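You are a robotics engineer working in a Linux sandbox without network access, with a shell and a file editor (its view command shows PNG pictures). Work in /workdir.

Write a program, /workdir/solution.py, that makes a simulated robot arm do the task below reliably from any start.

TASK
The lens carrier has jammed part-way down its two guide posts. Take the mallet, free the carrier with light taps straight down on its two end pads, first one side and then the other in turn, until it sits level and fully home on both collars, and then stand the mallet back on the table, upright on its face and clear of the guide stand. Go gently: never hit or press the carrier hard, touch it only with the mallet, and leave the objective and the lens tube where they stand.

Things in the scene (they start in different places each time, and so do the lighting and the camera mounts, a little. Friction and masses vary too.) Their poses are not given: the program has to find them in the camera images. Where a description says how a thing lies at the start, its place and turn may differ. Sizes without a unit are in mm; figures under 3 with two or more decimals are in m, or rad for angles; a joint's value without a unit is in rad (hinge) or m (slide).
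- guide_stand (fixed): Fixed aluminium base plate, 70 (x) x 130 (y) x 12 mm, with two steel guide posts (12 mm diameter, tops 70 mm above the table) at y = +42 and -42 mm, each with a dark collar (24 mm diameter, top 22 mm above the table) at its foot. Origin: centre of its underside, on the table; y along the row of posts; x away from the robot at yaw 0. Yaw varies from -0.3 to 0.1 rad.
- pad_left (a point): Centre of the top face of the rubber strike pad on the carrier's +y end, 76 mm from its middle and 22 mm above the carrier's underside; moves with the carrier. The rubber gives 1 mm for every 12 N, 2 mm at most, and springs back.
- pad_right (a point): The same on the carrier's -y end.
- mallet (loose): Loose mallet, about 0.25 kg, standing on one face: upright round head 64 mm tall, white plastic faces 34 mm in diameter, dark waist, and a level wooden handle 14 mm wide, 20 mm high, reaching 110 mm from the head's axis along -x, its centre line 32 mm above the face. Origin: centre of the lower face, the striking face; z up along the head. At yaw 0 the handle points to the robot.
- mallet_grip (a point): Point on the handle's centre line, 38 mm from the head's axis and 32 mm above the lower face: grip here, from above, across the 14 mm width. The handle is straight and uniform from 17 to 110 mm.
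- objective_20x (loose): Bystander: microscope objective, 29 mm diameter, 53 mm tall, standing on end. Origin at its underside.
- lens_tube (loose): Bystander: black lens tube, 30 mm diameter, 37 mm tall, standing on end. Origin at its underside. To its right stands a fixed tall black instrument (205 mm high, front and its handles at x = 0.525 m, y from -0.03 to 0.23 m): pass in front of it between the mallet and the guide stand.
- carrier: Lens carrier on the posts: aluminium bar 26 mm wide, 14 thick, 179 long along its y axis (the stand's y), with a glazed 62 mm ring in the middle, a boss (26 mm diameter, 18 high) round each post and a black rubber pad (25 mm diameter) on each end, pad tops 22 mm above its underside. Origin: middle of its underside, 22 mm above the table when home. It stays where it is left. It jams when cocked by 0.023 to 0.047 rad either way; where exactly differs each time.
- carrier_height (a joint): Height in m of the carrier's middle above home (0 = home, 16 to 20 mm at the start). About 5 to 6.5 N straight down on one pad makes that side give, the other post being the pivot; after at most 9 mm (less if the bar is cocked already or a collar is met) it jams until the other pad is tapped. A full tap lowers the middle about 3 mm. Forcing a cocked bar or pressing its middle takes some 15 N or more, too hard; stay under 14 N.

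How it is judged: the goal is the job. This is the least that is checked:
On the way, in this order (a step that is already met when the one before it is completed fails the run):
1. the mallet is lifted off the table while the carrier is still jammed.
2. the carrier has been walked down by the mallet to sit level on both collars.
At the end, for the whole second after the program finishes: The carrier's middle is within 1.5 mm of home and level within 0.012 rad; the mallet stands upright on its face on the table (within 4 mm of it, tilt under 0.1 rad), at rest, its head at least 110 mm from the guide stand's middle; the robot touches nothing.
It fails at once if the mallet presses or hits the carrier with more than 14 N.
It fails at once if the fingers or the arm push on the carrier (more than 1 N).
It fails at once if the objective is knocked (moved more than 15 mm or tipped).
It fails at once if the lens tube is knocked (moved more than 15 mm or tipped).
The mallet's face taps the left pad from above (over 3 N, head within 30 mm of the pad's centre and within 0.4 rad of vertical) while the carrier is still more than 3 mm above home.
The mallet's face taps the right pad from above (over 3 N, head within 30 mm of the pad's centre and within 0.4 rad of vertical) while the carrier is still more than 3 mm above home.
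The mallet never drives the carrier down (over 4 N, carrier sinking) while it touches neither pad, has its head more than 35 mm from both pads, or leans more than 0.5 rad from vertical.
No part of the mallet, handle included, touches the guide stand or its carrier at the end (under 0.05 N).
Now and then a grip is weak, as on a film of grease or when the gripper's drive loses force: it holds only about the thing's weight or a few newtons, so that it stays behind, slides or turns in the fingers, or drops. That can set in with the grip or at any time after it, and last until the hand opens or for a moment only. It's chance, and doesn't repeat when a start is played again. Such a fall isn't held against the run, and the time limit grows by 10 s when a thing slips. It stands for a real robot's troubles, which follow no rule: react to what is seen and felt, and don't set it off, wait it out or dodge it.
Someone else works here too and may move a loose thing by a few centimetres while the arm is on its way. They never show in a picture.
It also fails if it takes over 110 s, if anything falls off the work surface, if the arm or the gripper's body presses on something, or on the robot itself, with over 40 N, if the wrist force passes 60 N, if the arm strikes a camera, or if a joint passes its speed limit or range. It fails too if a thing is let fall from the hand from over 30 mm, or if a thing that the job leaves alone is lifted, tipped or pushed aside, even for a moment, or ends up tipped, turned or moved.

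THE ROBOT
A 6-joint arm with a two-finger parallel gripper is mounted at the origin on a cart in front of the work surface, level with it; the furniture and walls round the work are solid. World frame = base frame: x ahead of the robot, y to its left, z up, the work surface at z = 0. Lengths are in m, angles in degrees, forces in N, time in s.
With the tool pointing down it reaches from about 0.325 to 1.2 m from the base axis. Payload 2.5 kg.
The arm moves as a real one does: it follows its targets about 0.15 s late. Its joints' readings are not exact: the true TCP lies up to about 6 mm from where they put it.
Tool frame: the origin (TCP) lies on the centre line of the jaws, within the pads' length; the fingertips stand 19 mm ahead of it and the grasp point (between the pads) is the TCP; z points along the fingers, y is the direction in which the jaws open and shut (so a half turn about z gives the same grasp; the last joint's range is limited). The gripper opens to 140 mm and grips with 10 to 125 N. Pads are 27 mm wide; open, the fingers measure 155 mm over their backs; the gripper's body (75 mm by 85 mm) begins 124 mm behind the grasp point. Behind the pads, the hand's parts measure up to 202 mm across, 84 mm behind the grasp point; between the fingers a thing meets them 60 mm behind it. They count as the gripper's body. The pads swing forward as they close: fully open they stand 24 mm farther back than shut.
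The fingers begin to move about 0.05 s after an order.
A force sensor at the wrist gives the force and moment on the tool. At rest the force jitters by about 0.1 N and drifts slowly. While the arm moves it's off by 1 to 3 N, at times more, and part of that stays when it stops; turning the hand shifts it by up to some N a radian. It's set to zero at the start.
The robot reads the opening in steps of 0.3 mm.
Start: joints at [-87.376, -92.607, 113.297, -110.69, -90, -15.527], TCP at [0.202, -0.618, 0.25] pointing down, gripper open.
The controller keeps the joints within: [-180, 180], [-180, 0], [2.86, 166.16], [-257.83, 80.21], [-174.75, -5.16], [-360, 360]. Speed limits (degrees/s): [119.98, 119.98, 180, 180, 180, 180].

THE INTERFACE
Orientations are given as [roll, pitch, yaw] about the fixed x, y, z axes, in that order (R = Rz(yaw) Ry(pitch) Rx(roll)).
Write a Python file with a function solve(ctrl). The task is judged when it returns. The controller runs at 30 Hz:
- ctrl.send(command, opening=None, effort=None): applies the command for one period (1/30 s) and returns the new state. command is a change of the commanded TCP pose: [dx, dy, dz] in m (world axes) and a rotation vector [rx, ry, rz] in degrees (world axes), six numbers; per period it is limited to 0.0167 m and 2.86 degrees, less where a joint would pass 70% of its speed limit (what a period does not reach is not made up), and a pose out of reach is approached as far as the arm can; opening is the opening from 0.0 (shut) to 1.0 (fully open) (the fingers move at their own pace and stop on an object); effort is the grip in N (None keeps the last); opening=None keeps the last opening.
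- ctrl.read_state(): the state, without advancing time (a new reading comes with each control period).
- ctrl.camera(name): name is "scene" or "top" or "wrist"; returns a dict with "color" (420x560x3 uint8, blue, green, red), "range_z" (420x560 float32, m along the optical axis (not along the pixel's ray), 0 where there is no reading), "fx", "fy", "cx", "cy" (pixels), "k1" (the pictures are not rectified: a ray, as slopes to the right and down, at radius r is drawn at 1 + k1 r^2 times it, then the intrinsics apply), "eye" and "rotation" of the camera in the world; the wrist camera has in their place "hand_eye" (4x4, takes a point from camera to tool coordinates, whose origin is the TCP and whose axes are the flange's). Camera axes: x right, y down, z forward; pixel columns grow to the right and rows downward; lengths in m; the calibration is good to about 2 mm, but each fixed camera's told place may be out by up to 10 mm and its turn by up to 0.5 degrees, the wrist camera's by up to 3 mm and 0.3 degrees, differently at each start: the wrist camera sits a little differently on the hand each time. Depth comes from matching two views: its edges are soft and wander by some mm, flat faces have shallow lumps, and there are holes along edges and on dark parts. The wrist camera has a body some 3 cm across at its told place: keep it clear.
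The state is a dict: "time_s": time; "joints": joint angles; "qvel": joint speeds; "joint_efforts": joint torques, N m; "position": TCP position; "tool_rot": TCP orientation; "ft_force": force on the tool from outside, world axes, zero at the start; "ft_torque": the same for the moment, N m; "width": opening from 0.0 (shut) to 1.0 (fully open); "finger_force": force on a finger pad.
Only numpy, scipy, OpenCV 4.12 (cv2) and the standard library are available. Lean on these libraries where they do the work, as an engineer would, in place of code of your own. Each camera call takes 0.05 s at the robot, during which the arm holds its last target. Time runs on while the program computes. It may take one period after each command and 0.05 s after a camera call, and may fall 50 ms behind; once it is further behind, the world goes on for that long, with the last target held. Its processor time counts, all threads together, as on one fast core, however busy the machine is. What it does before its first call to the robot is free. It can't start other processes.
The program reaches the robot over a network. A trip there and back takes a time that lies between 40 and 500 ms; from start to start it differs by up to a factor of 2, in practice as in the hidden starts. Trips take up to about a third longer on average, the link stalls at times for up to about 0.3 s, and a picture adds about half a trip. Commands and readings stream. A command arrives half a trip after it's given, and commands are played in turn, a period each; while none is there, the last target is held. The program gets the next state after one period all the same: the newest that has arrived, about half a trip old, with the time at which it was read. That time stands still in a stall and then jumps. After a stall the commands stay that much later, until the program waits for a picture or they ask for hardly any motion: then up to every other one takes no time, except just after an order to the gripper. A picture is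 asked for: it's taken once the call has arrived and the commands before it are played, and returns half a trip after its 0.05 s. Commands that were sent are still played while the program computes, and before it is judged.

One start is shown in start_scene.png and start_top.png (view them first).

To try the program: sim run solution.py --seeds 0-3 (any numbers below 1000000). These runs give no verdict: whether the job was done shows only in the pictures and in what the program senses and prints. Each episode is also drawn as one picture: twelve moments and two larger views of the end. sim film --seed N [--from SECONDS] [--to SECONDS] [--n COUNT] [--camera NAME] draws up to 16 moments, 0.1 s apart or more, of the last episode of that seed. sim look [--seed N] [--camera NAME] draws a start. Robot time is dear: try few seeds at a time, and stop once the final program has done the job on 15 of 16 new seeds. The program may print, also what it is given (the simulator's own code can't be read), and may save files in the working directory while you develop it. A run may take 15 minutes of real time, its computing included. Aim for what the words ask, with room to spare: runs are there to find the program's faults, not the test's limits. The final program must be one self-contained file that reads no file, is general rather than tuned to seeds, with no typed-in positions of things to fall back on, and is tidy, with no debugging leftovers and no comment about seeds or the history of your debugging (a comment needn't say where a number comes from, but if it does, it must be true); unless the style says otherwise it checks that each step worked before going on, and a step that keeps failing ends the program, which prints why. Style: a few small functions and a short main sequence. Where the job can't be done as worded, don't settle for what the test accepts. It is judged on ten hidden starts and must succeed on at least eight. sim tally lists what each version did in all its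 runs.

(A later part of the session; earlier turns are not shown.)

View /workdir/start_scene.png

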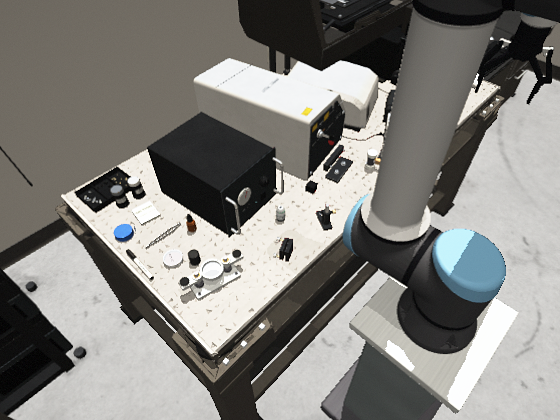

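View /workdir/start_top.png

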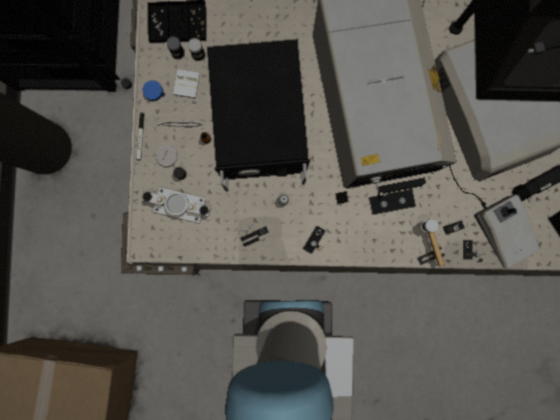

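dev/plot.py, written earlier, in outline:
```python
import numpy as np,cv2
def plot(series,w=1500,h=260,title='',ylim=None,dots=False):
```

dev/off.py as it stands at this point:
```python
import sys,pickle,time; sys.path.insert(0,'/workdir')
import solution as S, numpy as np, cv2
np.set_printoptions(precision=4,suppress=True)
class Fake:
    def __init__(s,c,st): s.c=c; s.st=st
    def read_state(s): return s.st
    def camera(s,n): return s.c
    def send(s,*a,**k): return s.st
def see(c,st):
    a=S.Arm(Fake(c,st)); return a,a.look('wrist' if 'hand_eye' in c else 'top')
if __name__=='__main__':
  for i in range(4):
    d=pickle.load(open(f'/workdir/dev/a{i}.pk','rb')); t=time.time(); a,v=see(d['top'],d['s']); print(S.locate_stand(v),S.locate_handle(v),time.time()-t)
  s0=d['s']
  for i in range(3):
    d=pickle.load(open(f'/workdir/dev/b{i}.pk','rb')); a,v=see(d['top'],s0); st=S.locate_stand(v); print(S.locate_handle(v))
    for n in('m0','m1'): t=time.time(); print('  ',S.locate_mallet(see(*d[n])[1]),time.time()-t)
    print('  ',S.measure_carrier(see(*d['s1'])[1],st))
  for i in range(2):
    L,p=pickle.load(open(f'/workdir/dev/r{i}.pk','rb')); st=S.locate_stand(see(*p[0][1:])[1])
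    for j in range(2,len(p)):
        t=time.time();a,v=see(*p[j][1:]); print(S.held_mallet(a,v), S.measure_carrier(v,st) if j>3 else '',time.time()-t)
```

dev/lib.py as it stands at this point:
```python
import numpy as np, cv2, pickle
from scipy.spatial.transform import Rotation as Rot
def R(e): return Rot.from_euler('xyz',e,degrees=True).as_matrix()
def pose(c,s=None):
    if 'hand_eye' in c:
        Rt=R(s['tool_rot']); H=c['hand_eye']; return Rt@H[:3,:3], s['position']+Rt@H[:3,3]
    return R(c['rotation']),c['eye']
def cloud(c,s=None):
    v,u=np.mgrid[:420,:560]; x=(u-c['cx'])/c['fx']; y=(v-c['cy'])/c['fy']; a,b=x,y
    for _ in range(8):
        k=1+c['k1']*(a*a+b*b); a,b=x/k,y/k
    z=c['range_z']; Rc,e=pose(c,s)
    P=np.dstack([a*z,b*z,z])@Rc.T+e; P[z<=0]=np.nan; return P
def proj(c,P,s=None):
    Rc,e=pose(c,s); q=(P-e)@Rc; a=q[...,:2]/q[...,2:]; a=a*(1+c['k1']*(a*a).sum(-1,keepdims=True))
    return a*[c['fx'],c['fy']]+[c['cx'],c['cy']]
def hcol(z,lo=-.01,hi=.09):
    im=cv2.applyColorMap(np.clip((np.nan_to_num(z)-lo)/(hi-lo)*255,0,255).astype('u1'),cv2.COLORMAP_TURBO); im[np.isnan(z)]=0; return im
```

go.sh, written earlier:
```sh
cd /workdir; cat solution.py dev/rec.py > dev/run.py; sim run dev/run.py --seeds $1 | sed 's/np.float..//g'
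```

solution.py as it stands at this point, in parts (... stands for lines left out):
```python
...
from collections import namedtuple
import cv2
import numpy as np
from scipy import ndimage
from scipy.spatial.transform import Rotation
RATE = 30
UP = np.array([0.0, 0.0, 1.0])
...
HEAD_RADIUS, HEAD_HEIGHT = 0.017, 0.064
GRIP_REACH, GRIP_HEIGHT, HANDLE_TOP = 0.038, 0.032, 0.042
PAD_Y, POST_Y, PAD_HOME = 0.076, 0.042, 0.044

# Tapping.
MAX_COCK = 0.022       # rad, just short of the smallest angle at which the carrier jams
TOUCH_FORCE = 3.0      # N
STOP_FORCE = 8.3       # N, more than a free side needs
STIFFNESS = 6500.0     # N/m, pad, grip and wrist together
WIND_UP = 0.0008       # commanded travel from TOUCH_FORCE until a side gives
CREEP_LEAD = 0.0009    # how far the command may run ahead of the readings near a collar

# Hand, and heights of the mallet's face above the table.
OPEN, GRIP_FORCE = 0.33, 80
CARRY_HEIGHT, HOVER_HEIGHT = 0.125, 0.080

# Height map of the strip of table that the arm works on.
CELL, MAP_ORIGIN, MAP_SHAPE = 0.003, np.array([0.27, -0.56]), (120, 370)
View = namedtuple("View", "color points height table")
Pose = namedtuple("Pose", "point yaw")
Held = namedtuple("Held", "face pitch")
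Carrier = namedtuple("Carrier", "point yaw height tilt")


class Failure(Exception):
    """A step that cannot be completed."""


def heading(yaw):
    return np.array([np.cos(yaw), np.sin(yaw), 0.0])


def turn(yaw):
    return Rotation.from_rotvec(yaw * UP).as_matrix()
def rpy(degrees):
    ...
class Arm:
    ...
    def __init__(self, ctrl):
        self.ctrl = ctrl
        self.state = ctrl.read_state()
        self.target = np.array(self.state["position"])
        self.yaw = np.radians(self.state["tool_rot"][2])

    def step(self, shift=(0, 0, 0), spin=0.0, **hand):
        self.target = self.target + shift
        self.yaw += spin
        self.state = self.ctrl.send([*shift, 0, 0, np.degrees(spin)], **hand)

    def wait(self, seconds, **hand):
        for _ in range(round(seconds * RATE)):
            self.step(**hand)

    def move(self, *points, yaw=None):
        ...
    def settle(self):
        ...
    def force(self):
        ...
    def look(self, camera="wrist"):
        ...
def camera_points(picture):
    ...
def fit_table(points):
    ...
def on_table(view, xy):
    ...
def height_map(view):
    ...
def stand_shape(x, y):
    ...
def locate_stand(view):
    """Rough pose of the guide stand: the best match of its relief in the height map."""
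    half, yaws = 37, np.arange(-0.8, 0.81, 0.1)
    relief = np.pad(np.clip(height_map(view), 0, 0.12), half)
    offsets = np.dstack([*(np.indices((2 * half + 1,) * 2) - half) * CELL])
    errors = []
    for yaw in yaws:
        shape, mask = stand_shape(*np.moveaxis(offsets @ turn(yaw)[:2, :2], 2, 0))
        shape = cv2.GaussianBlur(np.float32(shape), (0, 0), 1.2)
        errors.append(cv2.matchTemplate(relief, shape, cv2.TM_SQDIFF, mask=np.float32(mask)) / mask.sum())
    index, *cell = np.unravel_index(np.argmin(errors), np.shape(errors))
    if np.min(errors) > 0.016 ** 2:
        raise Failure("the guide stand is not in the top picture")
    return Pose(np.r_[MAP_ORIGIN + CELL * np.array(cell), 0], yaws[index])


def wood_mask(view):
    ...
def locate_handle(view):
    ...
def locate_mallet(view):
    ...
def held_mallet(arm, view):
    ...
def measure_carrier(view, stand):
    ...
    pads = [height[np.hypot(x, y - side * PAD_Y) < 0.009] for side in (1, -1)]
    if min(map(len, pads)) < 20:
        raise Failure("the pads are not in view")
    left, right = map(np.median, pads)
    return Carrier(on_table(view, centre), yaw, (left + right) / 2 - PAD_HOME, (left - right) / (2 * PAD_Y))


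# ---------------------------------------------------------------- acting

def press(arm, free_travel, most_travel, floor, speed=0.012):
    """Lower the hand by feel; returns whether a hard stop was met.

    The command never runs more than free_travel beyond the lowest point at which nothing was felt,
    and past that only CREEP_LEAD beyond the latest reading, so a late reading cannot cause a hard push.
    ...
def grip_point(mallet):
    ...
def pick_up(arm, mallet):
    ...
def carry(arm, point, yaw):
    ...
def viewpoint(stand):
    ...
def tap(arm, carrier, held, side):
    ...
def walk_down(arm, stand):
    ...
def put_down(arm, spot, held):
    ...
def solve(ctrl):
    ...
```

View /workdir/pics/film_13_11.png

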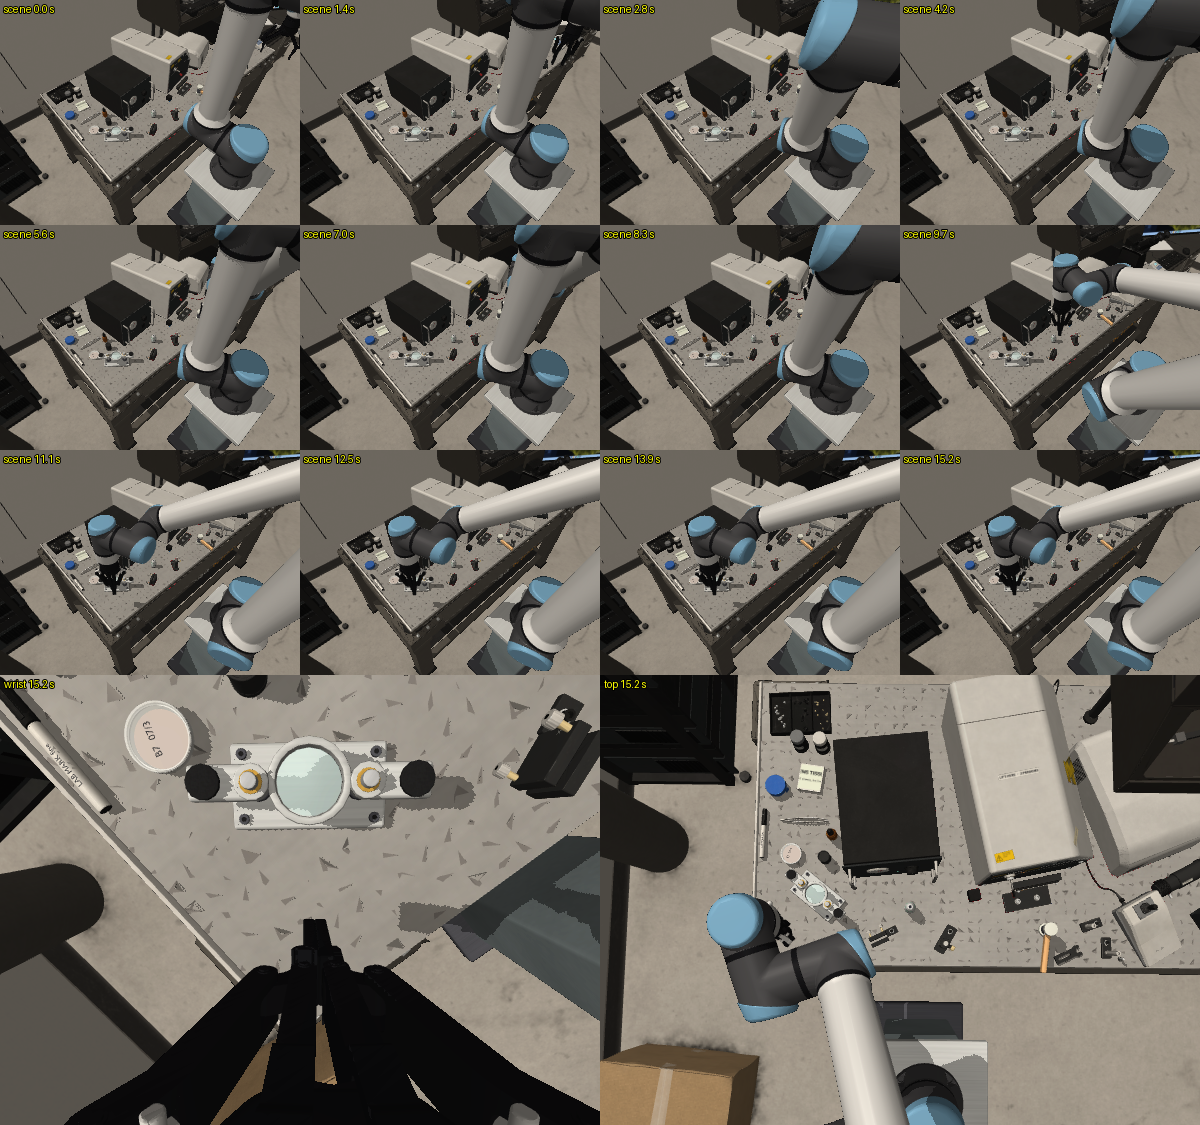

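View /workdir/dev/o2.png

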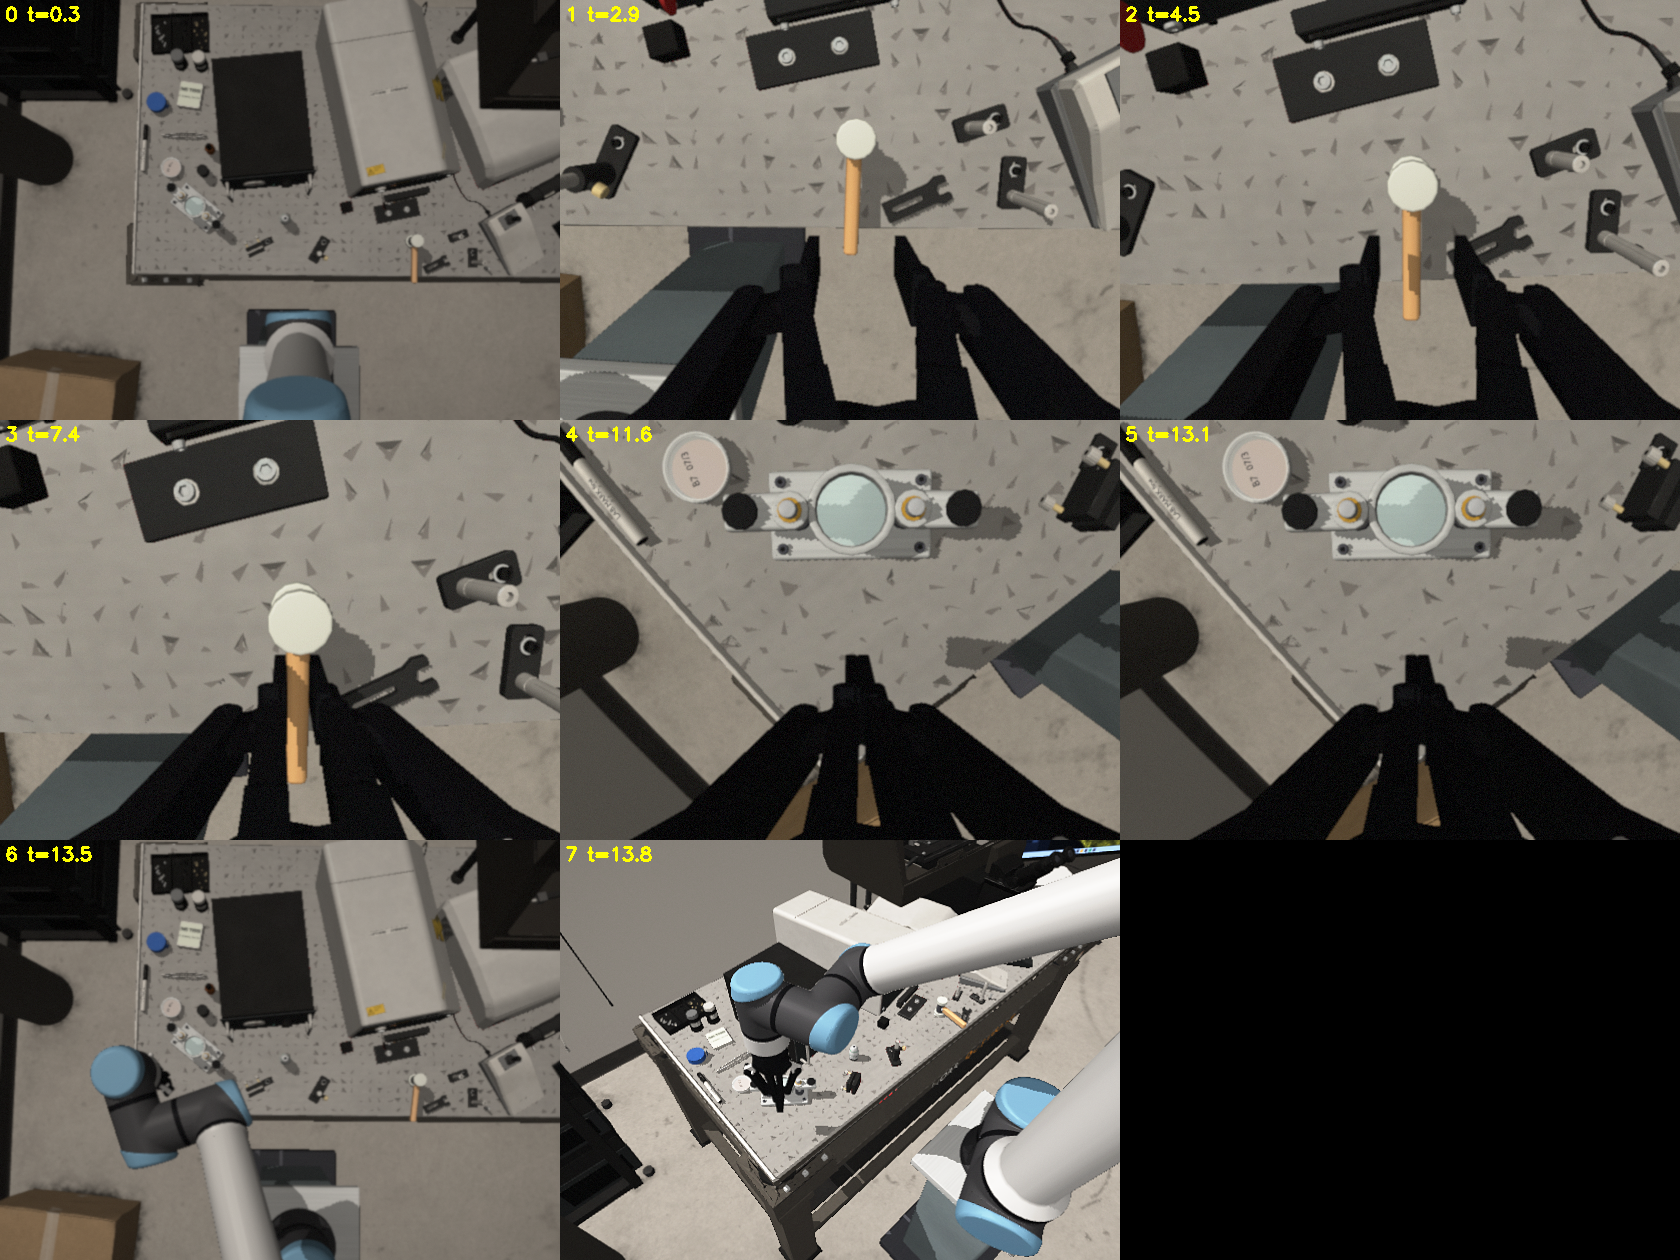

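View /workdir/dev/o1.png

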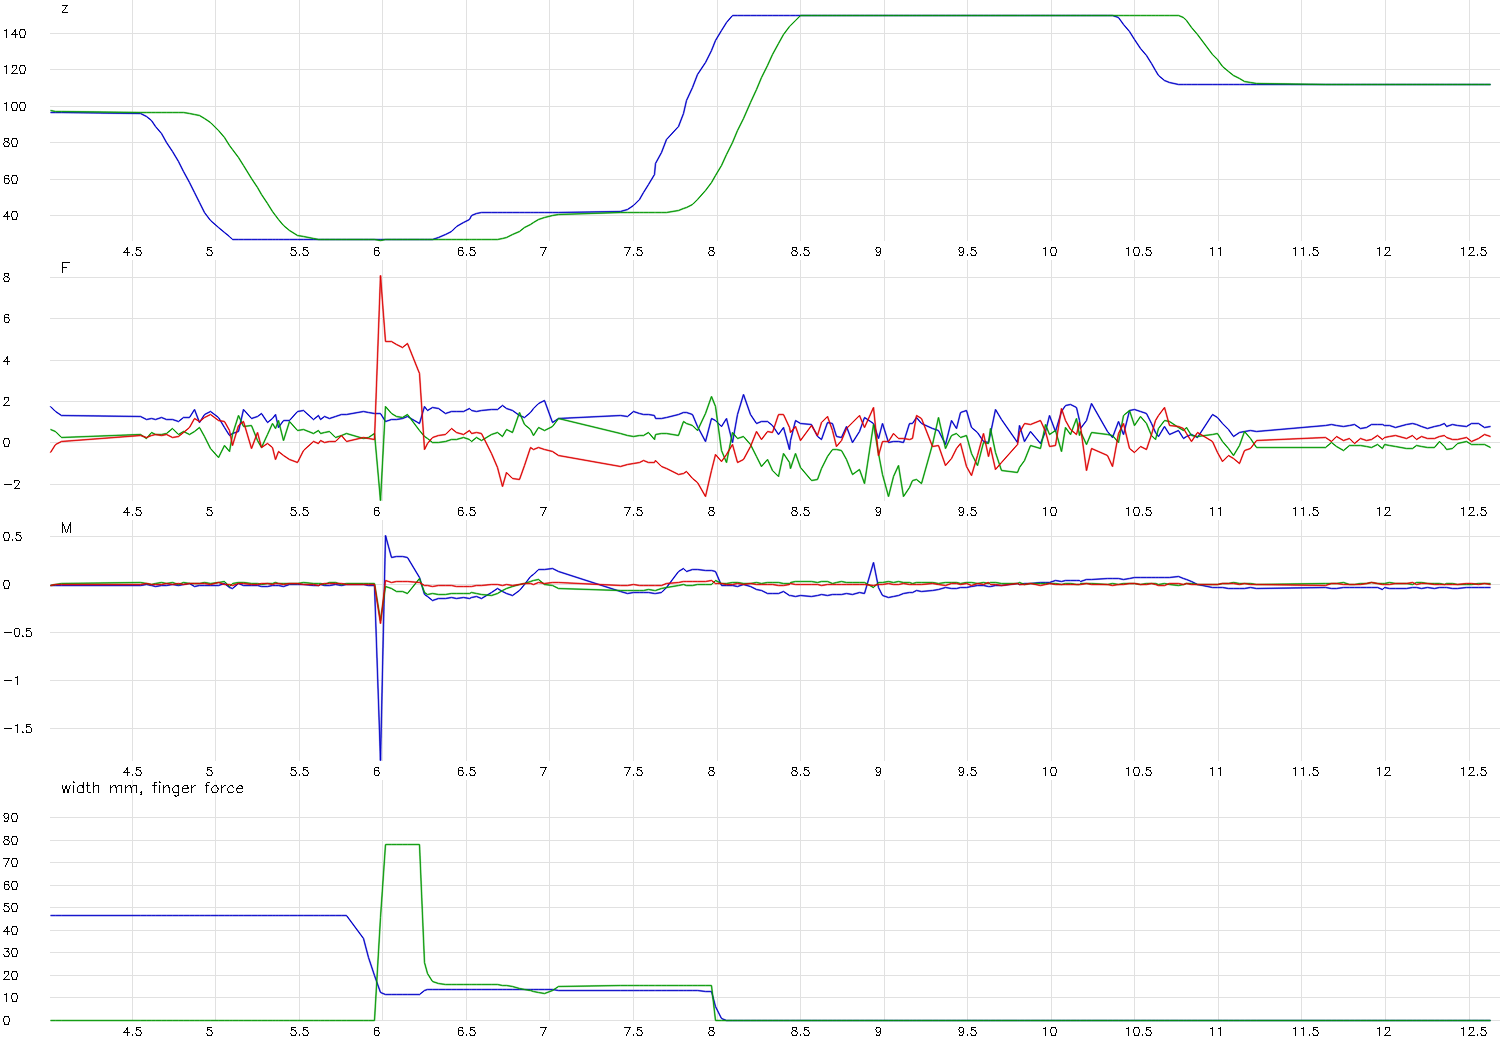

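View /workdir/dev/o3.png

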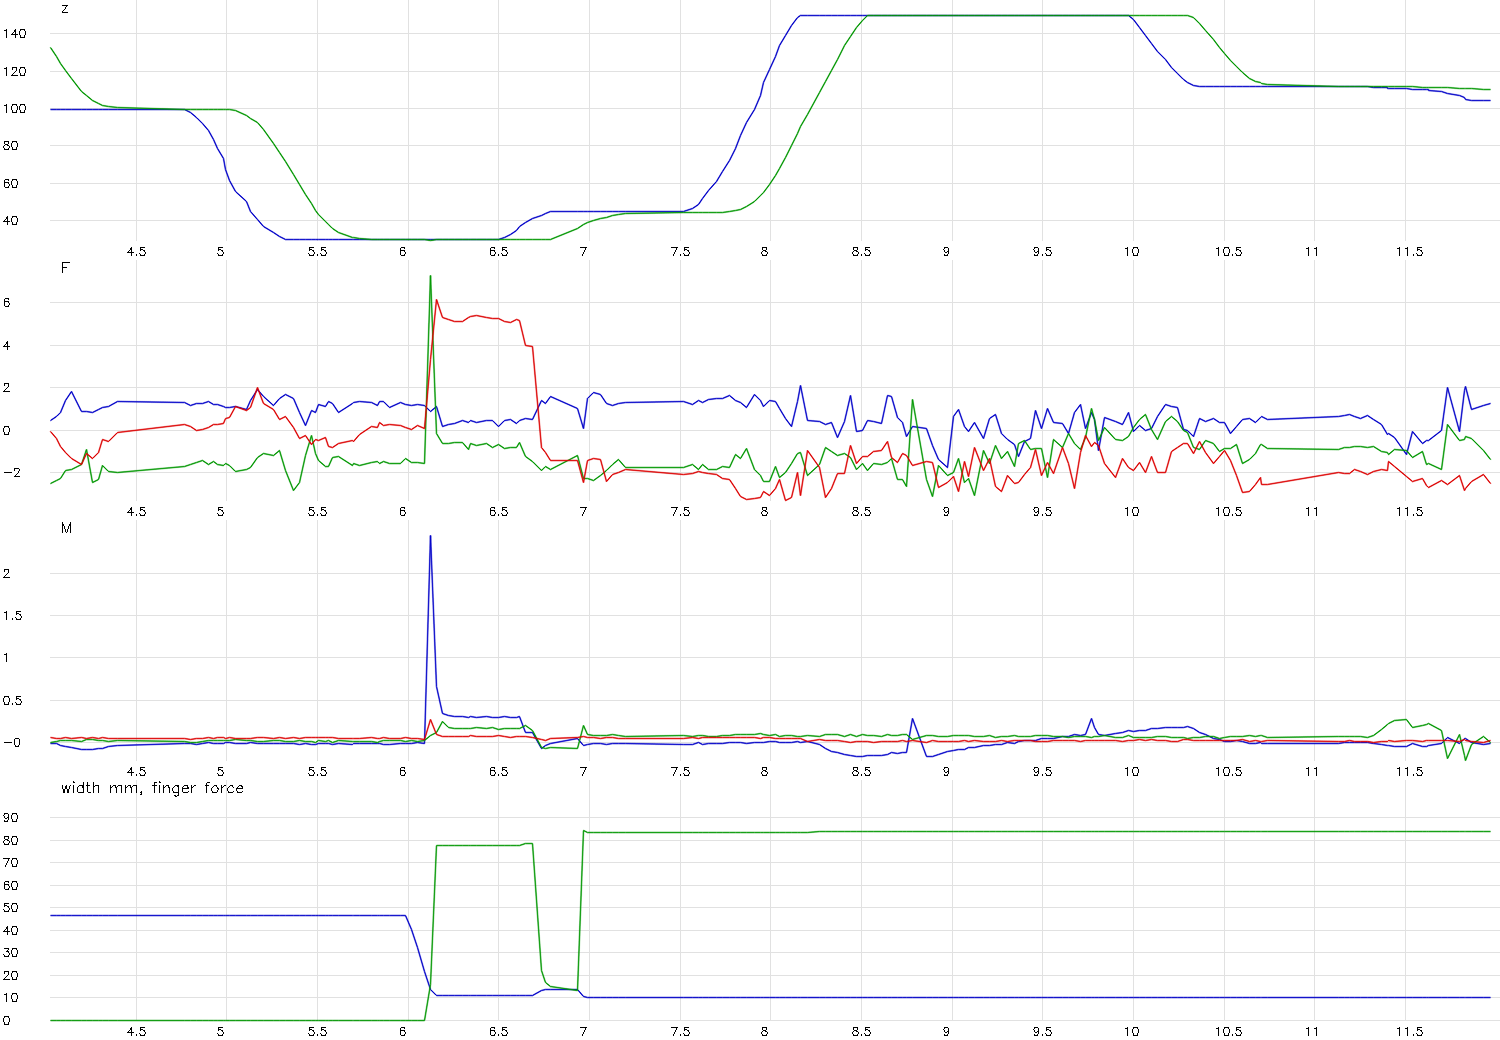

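```bash
cd /workdir/dev; python3 - <<'E'
import pickle,numpy as np
from plot import *
ims=[]
for i,a,b in((1,4.5,9),(4,5,8.5),(3,5,8.5)):
    L,p=pickle.load(open(f'r{i}.pk','rb')); k=(L[:,0]>a)&(L[:,0]<b); t=L[k,0]
    ims.append(plot([(t,L[k,14]),(t,L[k,13]*140),(t,L[k,9]*5+30),(t,L[k,6]*1e3)],title=str(i),ylim=(0,90)))
L,p=pickle.load(open(f'r3.pk','rb')); t=L[:,0]
ims.append(plot([(t,L[:,7+j]) for j in range(3)],h=400))
cv2.imwrite('o1.png',np.vstack(ims))
E
```

View /workdir/dev/o1.png

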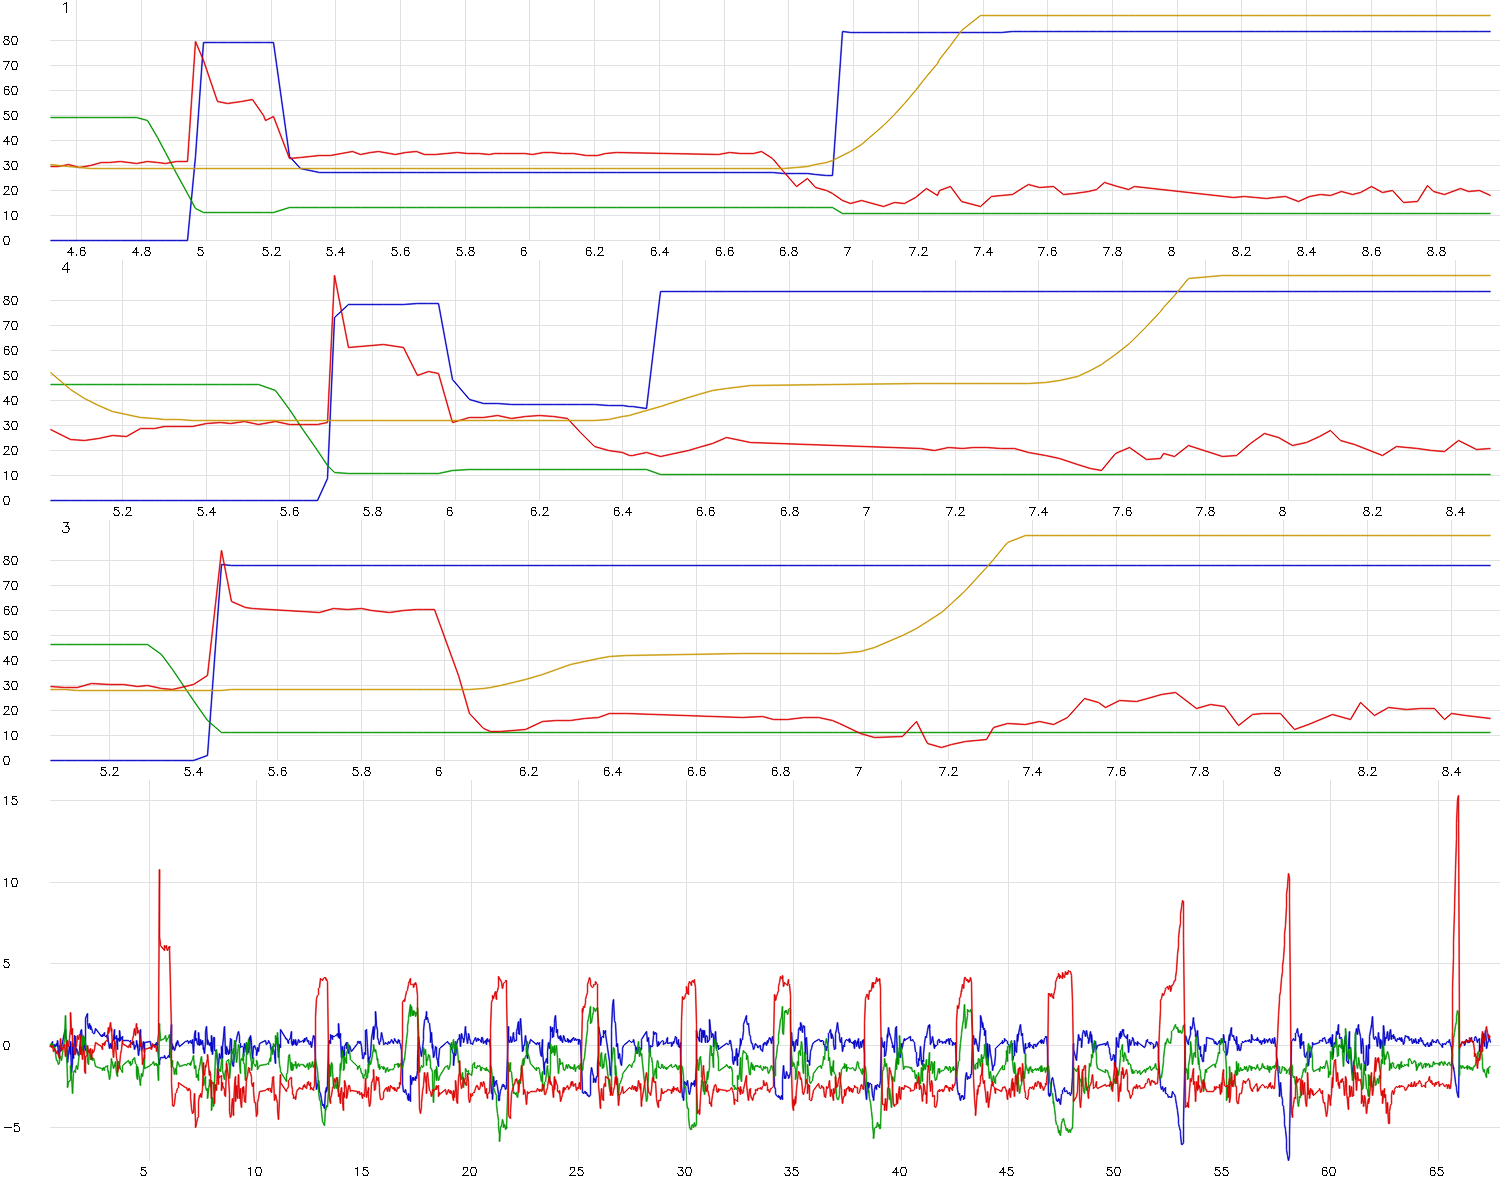

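```bash
cd /workdir; python3 - <<'E'
s=open('solution.py').read()
s=s.replace("np.arange(-0.8, 0.81, 0.1)","np.arange(-1.2, 1.21, 0.1)")
s=s.replace("STOP_FORCE = 8.3 ","STOP_FORCE = 7.8 ")
s=s.replace("CREEP_LEAD = 0.0009    # how far the command may run ahead of the readings near a collar","PRESS_SPEED, CREEP_SPEED = 0.012, 0.0006")
s=s.replace('''def heading(yaw):''','''class Slip(Exception):
    """The mallet is not, or no longer, held properly."""


def heading(yaw):''')
s=s.replace('''        self.yaw = np.radians(self.state["tool_rot"][2])
''','''        self.yaw = np.radians(self.state["tool_rot"][2])
        self.watch_grip = False
''')
s=s.replace('''np.degrees(spin)], **hand)
''','''np.degrees(spin)], **hand)
        if self.watch_grip and not self.firm():
            raise Slip(f"the grip fell to {self.state['finger_force']:.0f} N")

    def firm(self):
        return self.state["finger_force"] > 0.8 * GRIP_FORCE and self.state["width"] > 0.04
''')
s=s[:s.index("# ---------------------------------------------------------------- acting")]+'''def free_spot(relief, stand, near):
    """The place closest to `near` with bare table for the head and room for the handle and hand."""
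    def room(obstacles):
        return CELL * ndimage.distance_transform_edt(~obstacles)

    relief = cv2.medianBlur(relief, 3)
    places = np.dstack([*np.indices(MAP_SHAPE)]) * CELL + MAP_ORIGIN
    behind = round(0.1 / CELL)
    for_hand = ndimage.minimum_filter1d(room(relief > 0.02), behind + 1, axis=0, origin=behind // 2)
    good = ((room(abs(relief) > 0.007) > 0.035) & (room(relief < -0.03) > 0.05)
            & (for_hand > 0.045) & (room(relief > 0.1) > 0.08)
            & (np.linalg.norm(places - stand.point[:2], axis=2) > 0.14))
    if not good.any():
        raise Failure("there is no free place for the mallet")
    return np.r_[min(places[good], key=lambda place: np.hypot(*(place - near[:2]))), 0]


# ---------------------------------------------------------------- acting

def press(arm, free_travel, most_travel, floor):
    """Lower the hand by feel; returns whether a hard stop was met.

    The command runs at most free_travel beyond the lowest point at which nothing was felt, and only
    creeps from there on, so a late reading cannot cause a hard push.
    """
    zero, clear, resting = [], arm.target[2], 0
    for _ in range(5):
        arm.step()
        zero.append(arm.force())
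    read_at = None
    print(f"   zero {np.mean(zero):.2f} t={arm.state['time_s']:.2f}")  # DEV
    for _ in range(12 * RATE):
        force, z = arm.force() - np.mean(zero), arm.state["position"][2]
        if force > STOP_FORCE or resting > 6:
            break
        if force < TOUCH_FORCE:
            clear = z - min(TOUCH_FORCE - force, TOUCH_FORCE / 2) / STIFFNESS
        fresh, read_at = arm.state["time_s"] != read_at, arm.state["time_s"]
        end = max(clear - WIND_UP - most_travel, floor)
        free = arm.target[2] - (clear - WIND_UP - free_travel)
        drop = np.clip(free, fresh * CREEP_SPEED / RATE, PRESS_SPEED / RATE)
        arm.step(-UP * np.clip(arm.target[2] - end, 0, drop))
        arrived = arm.target[2] < end + 1e-5 and (force > TOUCH_FORCE or end == floor)
        resting = resting + 1 if arrived else 0
    return force > STOP_FORCE


def grip_point(mallet):
    return mallet.point - GRIP_REACH * heading(mallet.yaw) + GRIP_HEIGHT * UP


def check_hold(arm, view):
    held = held_mallet(arm, view)
    if held is None:
        raise Slip("the mallet is not in the hand")
    if abs(held.pitch) > 0.1 or np.linalg.norm(held.face - [GRIP_REACH, 0, -GRIP_HEIGHT]) > 0.009:
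        raise Slip("the mallet has shifted in the fingers")
    return held


def find_mallet(arm):
    """Look from where the hand is; failing that, from higher up."""
    mallet = locate_mallet(arm.look())
    if mallet is None:
        arm.move([*arm.target[:2], 0.2])
        mallet = locate_mallet(arm.look())
    if mallet is None:
        raise Failure("no standing mallet is in view")
    return mallet


def pick_up(arm):
    for _ in range(5):
        mallet = find_mallet(arm)
        grip = grip_point(mallet)
        if np.hypot(*(grip - arm.target)[:2]) < 0.006 and abs(mallet.yaw - arm.yaw) < 0.1:
            break
        arm.move([*arm.target[:2], max(arm.target[2], grip[2] + 0.07)], grip + 0.07 * UP, yaw=mallet.yaw)
    else:
        raise Failure("the hand does not line up with the mallet")
    arm.move(grip, yaw=mallet.yaw)
    arm.settle()
    for _ in range(RATE):
        arm.step(opening=0.0, effort=GRIP_FORCE)
        if arm.firm():
            break
    arm.watch_grip = True
    arm.move(grip + 0.015 * UP)
    held = check_hold(arm, arm.look())
    print("picked", arm.state["time_s"], mallet.point.round(3), round(mallet.yaw, 2), held.face.round(4), round(held.pitch, 3))  # DEV


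def carry(arm, point, yaw):
    level = CARRY_HEIGHT + GRIP_HEIGHT
    if np.hypot(*(point - arm.target)[:2]) < 0.1:
        level = max(arm.target[2], point[2], HOVER_HEIGHT + GRIP_HEIGHT)
    arm.move([*arm.target[:2], level], [*point[:2], level], point, yaw=yaw)


def viewpoint(stand):
    return stand.point - 0.095 * heading(stand.yaw) + (HOVER_HEIGHT + GRIP_HEIGHT) * UP


def boss_height(carrier, side):
    return carrier.height + side * POST_Y * carrier.tilt


def tap(arm, carrier, held, side):
    """One tap, ending short of the jam or on the collar; returns whether the collar was felt."""
    lever = (PAD_Y + POST_Y) / (2 * POST_Y)
    to_jam = (PAD_Y + POST_Y) * (MAX_COCK + side * carrier.tilt)
    to_collar = lever * boss_height(carrier, side)
    free, most = min(to_jam, to_collar - 0.0006), min(to_jam, to_collar + 0.001)
    pad = [0, side * (PAD_Y + 0.002), PAD_HOME + carrier.height + side * PAD_Y * carrier.tilt]
    touch = carrier.point + turn(carrier.yaw) @ (pad - held.face)
    above = np.r_[touch[:2], viewpoint(carrier)[2]]
    arm.move(above, touch + 0.005 * UP, yaw=carrier.yaw)
    arm.settle()
    stopped = press(arm, free, most, touch[2] - most - 0.004)
    arm.move(above, viewpoint(carrier))
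    return stopped and to_collar < to_jam + 0.001


def walk_down(arm, stand):
    carry(arm, viewpoint(stand), stand.yaw)
    side, seated = 0, set()
    for _ in range(20):
        view = arm.look()
        held = check_hold(arm, view)
        stand = measure_carrier(view, stand)
        print(f"t={arm.state['time_s']:.1f} h={stand.height*1e3:.2f} tilt={stand.tilt:.4f}", stand.point.round(3), round(stand.yaw,2), held.face.round(4), round(held.pitch,3))  # DEV
        if all(boss_height(stand, s) < (0.0007 if s in seated else 0.0001) for s in (1, -1)):
            return
        side = -side or (1 if stand.tilt > 0 else -1)
        if tap(arm, stand, held, side):
            seated.add(side)
    raise Failure("the carrier does not go home")


def put_down(arm, relief, stand):
    """Stand the mallet on the table, if it is still in the hand, and let go."""
    arm.watch_grip = False
    view = arm.look()
    held = held_mallet(arm, view)
    print("put_down", arm.state["time_s"], held, arm.state["finger_force"])  # DEV
    if held is not None and arm.state["width"] > 0.04:
        if arm.target[2] > 0.055:
            carry(arm, free_spot(relief, stand, arm.target) + [-GRIP_REACH, 0, 0.075], 0.0)
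            view = arm.look()
            held = held_mallet(arm, view) or held
        table = on_table(view, arm.target)[2]
        touch = table - held.face[2] + HEAD_RADIUS * abs(np.sin(held.pitch))
        arm.move([*arm.target[:2], touch + 0.003])
        arm.settle()
        press(arm, 0.0005, 0.0005, max(touch - 0.02, table + 0.026))
    arm.wait(0.5, opening=OPEN)


def solve(ctrl):
    arm = Arm(ctrl)
    try:
        view = arm.look("top")
        relief, stand, handle = height_map(view), locate_stand(view), locate_handle(view)
        arm.step(opening=OPEN)
        arm.move(handle + 0.17 * UP, yaw=0.0)
        for _ in range(8):
            try:
                pick_up(arm)
                walk_down(arm, stand)
                break
            except Slip as reason:
                print(f"Slip at {arm.state['time_s']:.1f} s: {reason}")
                put_down(arm, relief, stand)
        else:
            raise Failure("the mallet keeps slipping")
        put_down(arm, relief, stand)
        arm.move(arm.target + 0.07 * UP)
        print("end", find_mallet(arm))
    except Failure as reason:
        print("Stopped:", reason)
        arm.watch_grip = False; arm.wait(1); arm.look(); arm.look("top"); arm.look("scene")  # DEV
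'''
open('solution.py','w').write(s)
r=open('dev/rec.py').read()
r=r.replace("        i=0\n","""        L=np.array(r.log); t=L[:,0]; ff=L[:,14]
        from scipy import ndimage as _n
        near=(L[:,6]>.06)&(L[:,6]<.105)&(L[:,5]>.19)&(ff>1); lab,n=_n.label(near); pk=[]
        for j in range(1,n+1):
            k=np.flatnonzero(lab==j); F=L[k,7:10]-np.median(L[max(0,k[0]-20):k[0]+1,7:10],axis=0); m=F[:,2].argmax()
            if F[m,2]>3: pk.append('%.1f/%.1f'%(F[m,2],np.linalg.norm(F[m])))
        print('peaks z/total',*pk)
        w=(ff>1)&(ff<64); lab,n=_n.label(w); print('weak',[(round(t[lab==j][0],1),round(t[lab==j][-1],1),round(np.median(ff[lab==j]))) for j in range(1,n+1) if (lab==j).sum()>2])
        i=0
""")
open('dev/rec.py','w').write(r)
E
cat > dev/v5.py <<'E'
from off import *; from lib import hcol
ims=[]
for i in range(6):
    L,p=pickle.load(open(f'r{i}.pk','rb')); a,v=see(*p[0][1:]); H=S.height_map(v); st=S.locate_stand(v); im=hcol(H)
    for y in np.arange(-.4,.45,.05):
        q=S.free_spot(H,st,np.array([.4,y])); ij=((q[:2]-S.MAP_ORIGIN)/S.CELL).round().astype(int); cv2.circle(im,(int(ij[1]),int(ij[0])),5,(255,255,255))
    ims.append(cv2.resize(im[::-1,::-1],None,fx=2,fy=2))
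cv2.imwrite('o1.png',np.hstack([np.vstack(ims[:3]),np.vstack(ims[3:])]))
E
cd dev; python3 v5.py
```

View /workdir/dev/o1.png

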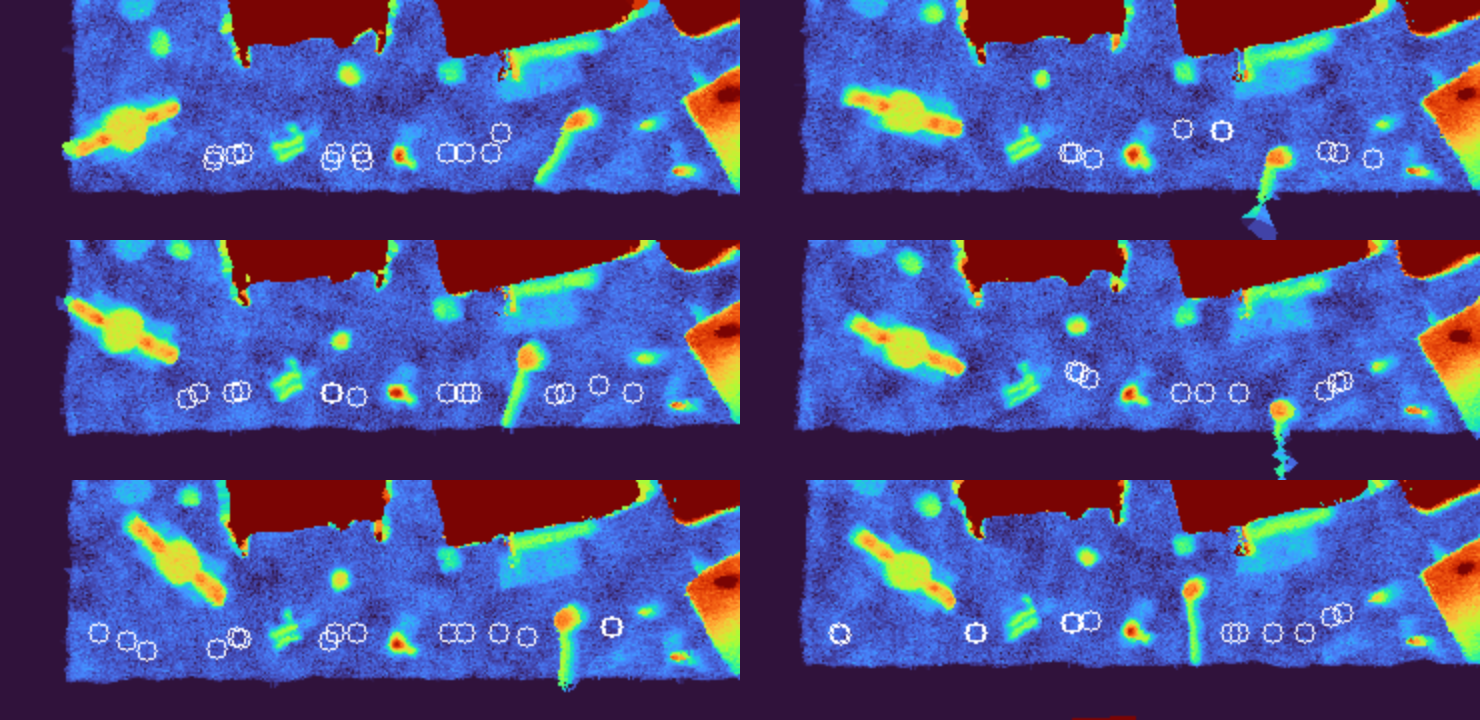

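```bash
cd /workdir; python3 - <<'E'
s=open('solution.py').read()
s=s.replace('''round(held.pitch, 3))  # DEV

''','''round(held.pitch, 3))  # DEV
    return mallet

''')
s=s.replace("def put_down(arm, relief, stand):","def put_down(arm, spot):")
s=s.replace("carry(arm, free_spot(relief, stand, arm.target) + [-GRIP_REACH, 0, 0.075], 0.0)","carry(arm, grip_point(spot) + 0.04 * UP, spot.yaw)")
s=s.replace('''        for _ in range(8):
            try:
                pick_up(arm)
''','''        home = None
        for _ in range(8):
            try:
                place = pick_up(arm)
                home = home or place
''')
s=s.replace("                put_down(arm, relief, stand)","                put_down(arm, Pose(free_spot(relief, stand, arm.target), 0.0))")
s=s.replace("        put_down(arm, relief, stand)","        put_down(arm, home)")
s=s.replace('''    print(f"   zero {np.mean(zero):.2f} t={arm.state['time_s']:.2f}")  # DEV\n''','')
open('solution.py','w').write(s)
E
bash dev/go.sh 14-19 > dev/out.txt; grep -v -E "h=( ?[3-9]|1[0-5])\.|drawn" dev/out.txt
```

```text
seed 14: ran (72.17 s, 0.3 s of it while the program computed)
  peaks (forces smoothed over 0.04 s; joint_speed as a share of its limit): {'wrist_N': 21.66, 'joint_speed': 0.49}
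  printed:
    picked 7.625 [ 0.463 -0.349 -0.004] -0.78 [ 0.0376 -0.0017 -0.0322] 0.011
    t=12.2 h=18.40 tilt=-0.0020 [ 0.413  0.312 -0.004] 0.3 [ 0.0382 -0.0011 -0.0323] 0.014
    t=16.6 h=17.28 tilt=0.0243 [ 0.413  0.313 -0.004] 0.29 [ 0.0385 -0.0013 -0.0322] 0.009
    t=51.4 h=2.98 tilt=0.0223 [ 0.413  0.312 -0.004] 0.29 [ 0.0383 -0.0013 -0.0322] 0.014
    t=56.5 h=1.07 tilt=-0.0240 [ 0.413  0.312 -0.004] 0.3 [ 0.0385 -0.0012 -0.0323] 0.012
    t=61.8 h=0.07 tilt=0.0006 [ 0.413  0.312 -0.004] 0.29 [ 0.0384 -0.0013 -0.0322] 0.011
    put_down 62.125 Held(face=array([ 0.03842214, -0.0013084 , -0.03220124]), pitch=(0.011256508)) 77.98149326680686
    end Pose(point=array([ 0.4629727 , -0.3515051 , -0.00429172]), yaw=(-0.77994126))
    peaks z/total 6.4/7.7 6.8/8.5 6.9/9.1 6.7/8.4 6.7/7.4 6.5/8.3 6.6/7.2 7.5/9.3 6.4/7.9 6.8/8.4 8.5/10.1
    weak []
    log 8
seed 15: ran (66.9 s, 0.33 s of it while the program computed)
  peaks (forces smoothed over 0.04 s; joint_speed as a share of its limit): {'wrist_N': 18.77, 'joint_speed': 0.59}
  printed:
    picked 7.25 [ 0.373 -0.258 -0.002] -0.32 [ 0.0386  0.0015 -0.0326] 0.015
    t=11.3 h=17.67 tilt=-0.0142 [ 0.422  0.291 -0.002] -0.33 [ 0.0384  0.0015 -0.0326] 0.016
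    t=15.5 h=16.15 tilt=0.0240 [ 0.422  0.291 -0.002] -0.33 [ 0.0384  0.0015 -0.0326] 0.017
    t=46.0 h=2.65 tilt=-0.0234 [ 0.422  0.291 -0.002] -0.33 [ 0.0384  0.0015 -0.0327] 0.017
    t=51.6 h=0.80 tilt=0.0205 [ 0.422  0.291 -0.002] -0.33 [ 0.0384  0.0015 -0.0326] 0.017
    t=57.3 h=-0.15 tilt=-0.0006 [ 0.422  0.291 -0.002] -0.33 [ 0.0384  0.0015 -0.0326] 0.017
    put_down 57.625 Held(face=array([ 0.03850924,  0.00146903, -0.03263096]), pitch=(0.016001185)) 77.95283918768291
    end Pose(point=array([ 0.37481159, -0.25728568, -0.00156603]), yaw=(-0.33433694))
    peaks z/total 6.4/8.2 7.0/7.9 6.9/8.8 6.7/8.5 7.2/8.8 6.4/8.2 6.8/8.7 6.4/8.1 8.7/10.9 8.3/9.4
    weak []
    log 7
seed 16: ran (72.29 s, 0.25 s of it while the program computed)
  peaks (forces smoothed over 0.04 s; joint_speed as a share of its limit): {'wrist_N': 18.52, 'joint_speed': 0.49}; upsets: ['mallet was moved 20 mm at 1.8 s']
  printed:
    picked 6.875 [ 0.425 -0.251 -0.002] -0.11 [ 0.0382 -0.0004 -0.0328] 0.012
    t=10.7 h=17.75 tilt=-0.0129 [ 0.491  0.274 -0.002] -0.39 [ 0.0381 -0.0003 -0.0328] 0.013
    t=14.9 h=16.29 tilt=0.0217 [ 0.491  0.273 -0.002] -0.39 [ 0.0383 -0.0003 -0.0327] 0.012
    t=50.4 h=2.02 tilt=0.0215 [ 0.491  0.273 -0.002] -0.39 [ 0.0383 -0.0001 -0.0328] 0.012
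    t=56.4 h=0.49 tilt=-0.0153 [ 0.491  0.274 -0.002] -0.39 [ 0.0383 -0.0001 -0.0328] 0.012
    t=62.7 h=-0.13 tilt=0.0009 [ 0.491  0.274 -0.002] -0.39 [ 0.0385 -0.0001 -0.0328] 0.013
    put_down 63.0083 Held(face=array([ 0.03816223, -0.00030127, -0.03279528]), pitch=(0.013883973)) 77.99762215386885
    end Pose(point=array([ 0.4252637 , -0.25208226, -0.0017078 ]), yaw=(-0.1069235))
    peaks z/total 7.1/8.2 6.7/7.5 7.0/8.0 6.0/6.6 6.7/7.7 6.5/7.2 6.6/7.5 6.1/6.7 6.1/7.4 8.3/9.1 8.8/10.0
    weak []
    log 9
seed 17: ran (68.03 s, 0.35 s of it while the program computed)
  peaks (forces smoothed over 0.04 s; joint_speed as a share of its limit): {'wrist_N': 19.66, 'joint_speed': 0.56}
  printed:
    picked 6.3667 [ 0.379 -0.255 -0.001] 0.18 [ 0.0383 -0.0004 -0.0326] 0.007
    t=10.1 h=17.68 tilt=0.0002 [ 0.463  0.303 -0.002] -0.07 [ 0.0384 -0.0004 -0.0326] 0.008
    t=14.0 h=16.51 tilt=-0.0249 [ 0.463  0.303 -0.002] -0.07 [ 0.0385 -0.0004 -0.0326] 0.007
    t=47.6 h=1.79 tilt=-0.0237 [ 0.463  0.303 -0.002] -0.07 [ 0.0382 -0.0003 -0.0326] 0.01
    t=53.3 h=0.26 tilt=0.0106 [ 0.463  0.303 -0.002] -0.07 [ 0.0384 -0.0004 -0.0326] 0.009
    t=59.1 h=-0.14 tilt=0.0006 [ 0.463  0.303 -0.002] -0.07 [ 0.0385 -0.0004 -0.0326] 0.008
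    put_down 59.3333 Held(face=array([ 0.0383371 , -0.0004252 , -0.03258003]), pitch=(0.009279766)) 77.98772173307952
    end Pose(point=array([ 0.37966713, -0.25619251, -0.00118873]), yaw=(0.17901947))
    peaks z/total 6.4/7.1 6.9/7.5 6.7/7.9 6.8/7.3 6.5/7.6 7.1/8.0 6.4/7.1 6.5/7.5 6.7/7.5 8.5/9.8 8.2/9.3
    weak []
    log 6
seed 18: ran (71.25 s, 0.25 s of it while the program computed)
  peaks (forces smoothed over 0.04 s; joint_speed as a share of its limit): {'wrist_N': 18.58, 'joint_speed': 0.47}; upsets: ['mallet was moved 35 mm at 2.1 s']
  printed:
    picked 7.0917 [ 0.436 -0.174 -0.001] 0.23 [ 0.0386 -0.0014 -0.0329] 0.01
    t=10.6 h=18.02 tilt=0.0001 [ 0.504  0.254 -0.001] -0.52 [ 0.0386 -0.0011 -0.0329] 0.011
    t=14.7 h=16.95 tilt=-0.0256 [ 0.504  0.253 -0.001] -0.52 [ 0.0383 -0.0013 -0.0329] 0.012
    t=49.2 h=1.36 tilt=-0.0236 [ 0.504  0.254 -0.001] -0.51 [ 0.0385 -0.0012 -0.0329] 0.01
    t=55.0 h=0.07 tilt=0.0068 [ 0.504  0.254 -0.001] -0.52 [ 0.0386 -0.0012 -0.0329] 0.011
    t=61.5 h=-0.14 tilt=-0.0001 [ 0.504  0.254 -0.001] -0.51 [ 0.0386 -0.0013 -0.0329] 0.011
    put_down 61.8417 Held(face=array([ 0.0386968 , -0.00101317, -0.03290129]), pitch=(0.009694138)) 78.01427189933747
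    end Pose(point=array([ 0.43672851, -0.17599568, -0.00089336]), yaw=(0.22962534))
    peaks z/total 6.1/7.1 7.0/8.1 6.6/8.3 6.3/7.3 6.7/7.6 6.8/8.4 6.6/7.7 6.8/8.1 6.6/7.6 9.2/11.0 9.0/10.4
    weak []
    log 10
seed 19: ran (76.23 s, 0.22 s of it while the program computed)
  peaks (forces smoothed over 0.04 s; joint_speed as a share of its limit): {'wrist_N': 19.39, 'joint_speed': 0.47}
  printed:
    picked 7.725 [ 0.435 -0.284 -0.003] -0.5 [ 0.0383  0.0005 -0.0329] 0.009
    t=11.7 h=18.38 tilt=-0.0002 [ 0.523  0.308 -0.003] -0.21 [ 0.0383  0.0004 -0.0329] 0.01
    t=16.7 h=17.31 tilt=0.0243 [ 0.523  0.308 -0.003] -0.21 [ 0.0385  0.0005 -0.0329] 0.01
    t=53.4 h=2.68 tilt=0.0203 [ 0.523  0.307 -0.003] -0.21 [ 0.0385  0.0005 -0.0329] 0.009
    t=59.2 h=0.92 tilt=-0.0224 [ 0.523  0.308 -0.003] -0.21 [ 0.0384  0.0005 -0.0328] 0.01
    t=66.0 h=-0.10 tilt=0.0023 [ 0.523  0.308 -0.003] -0.21 [ 0.0384  0.0004 -0.0329] 0.011
    put_down 66.3167 Held(face=array([ 0.03827498,  0.00047643, -0.03284437]), pitch=(0.010681079)) 77.97537803649902
    end Pose(point=array([ 0.43636605, -0.28462607, -0.00303357]), yaw=(-0.50775945))
    peaks z/total 6.6/7.6 7.0/8.0 6.4/7.1 6.9/7.8 6.7/7.7 6.7/7.5 6.9/7.5 6.1/7.0 6.4/7.3 6.6/7.5 9.4/10.7
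    weak []
    log 11
6 run
```

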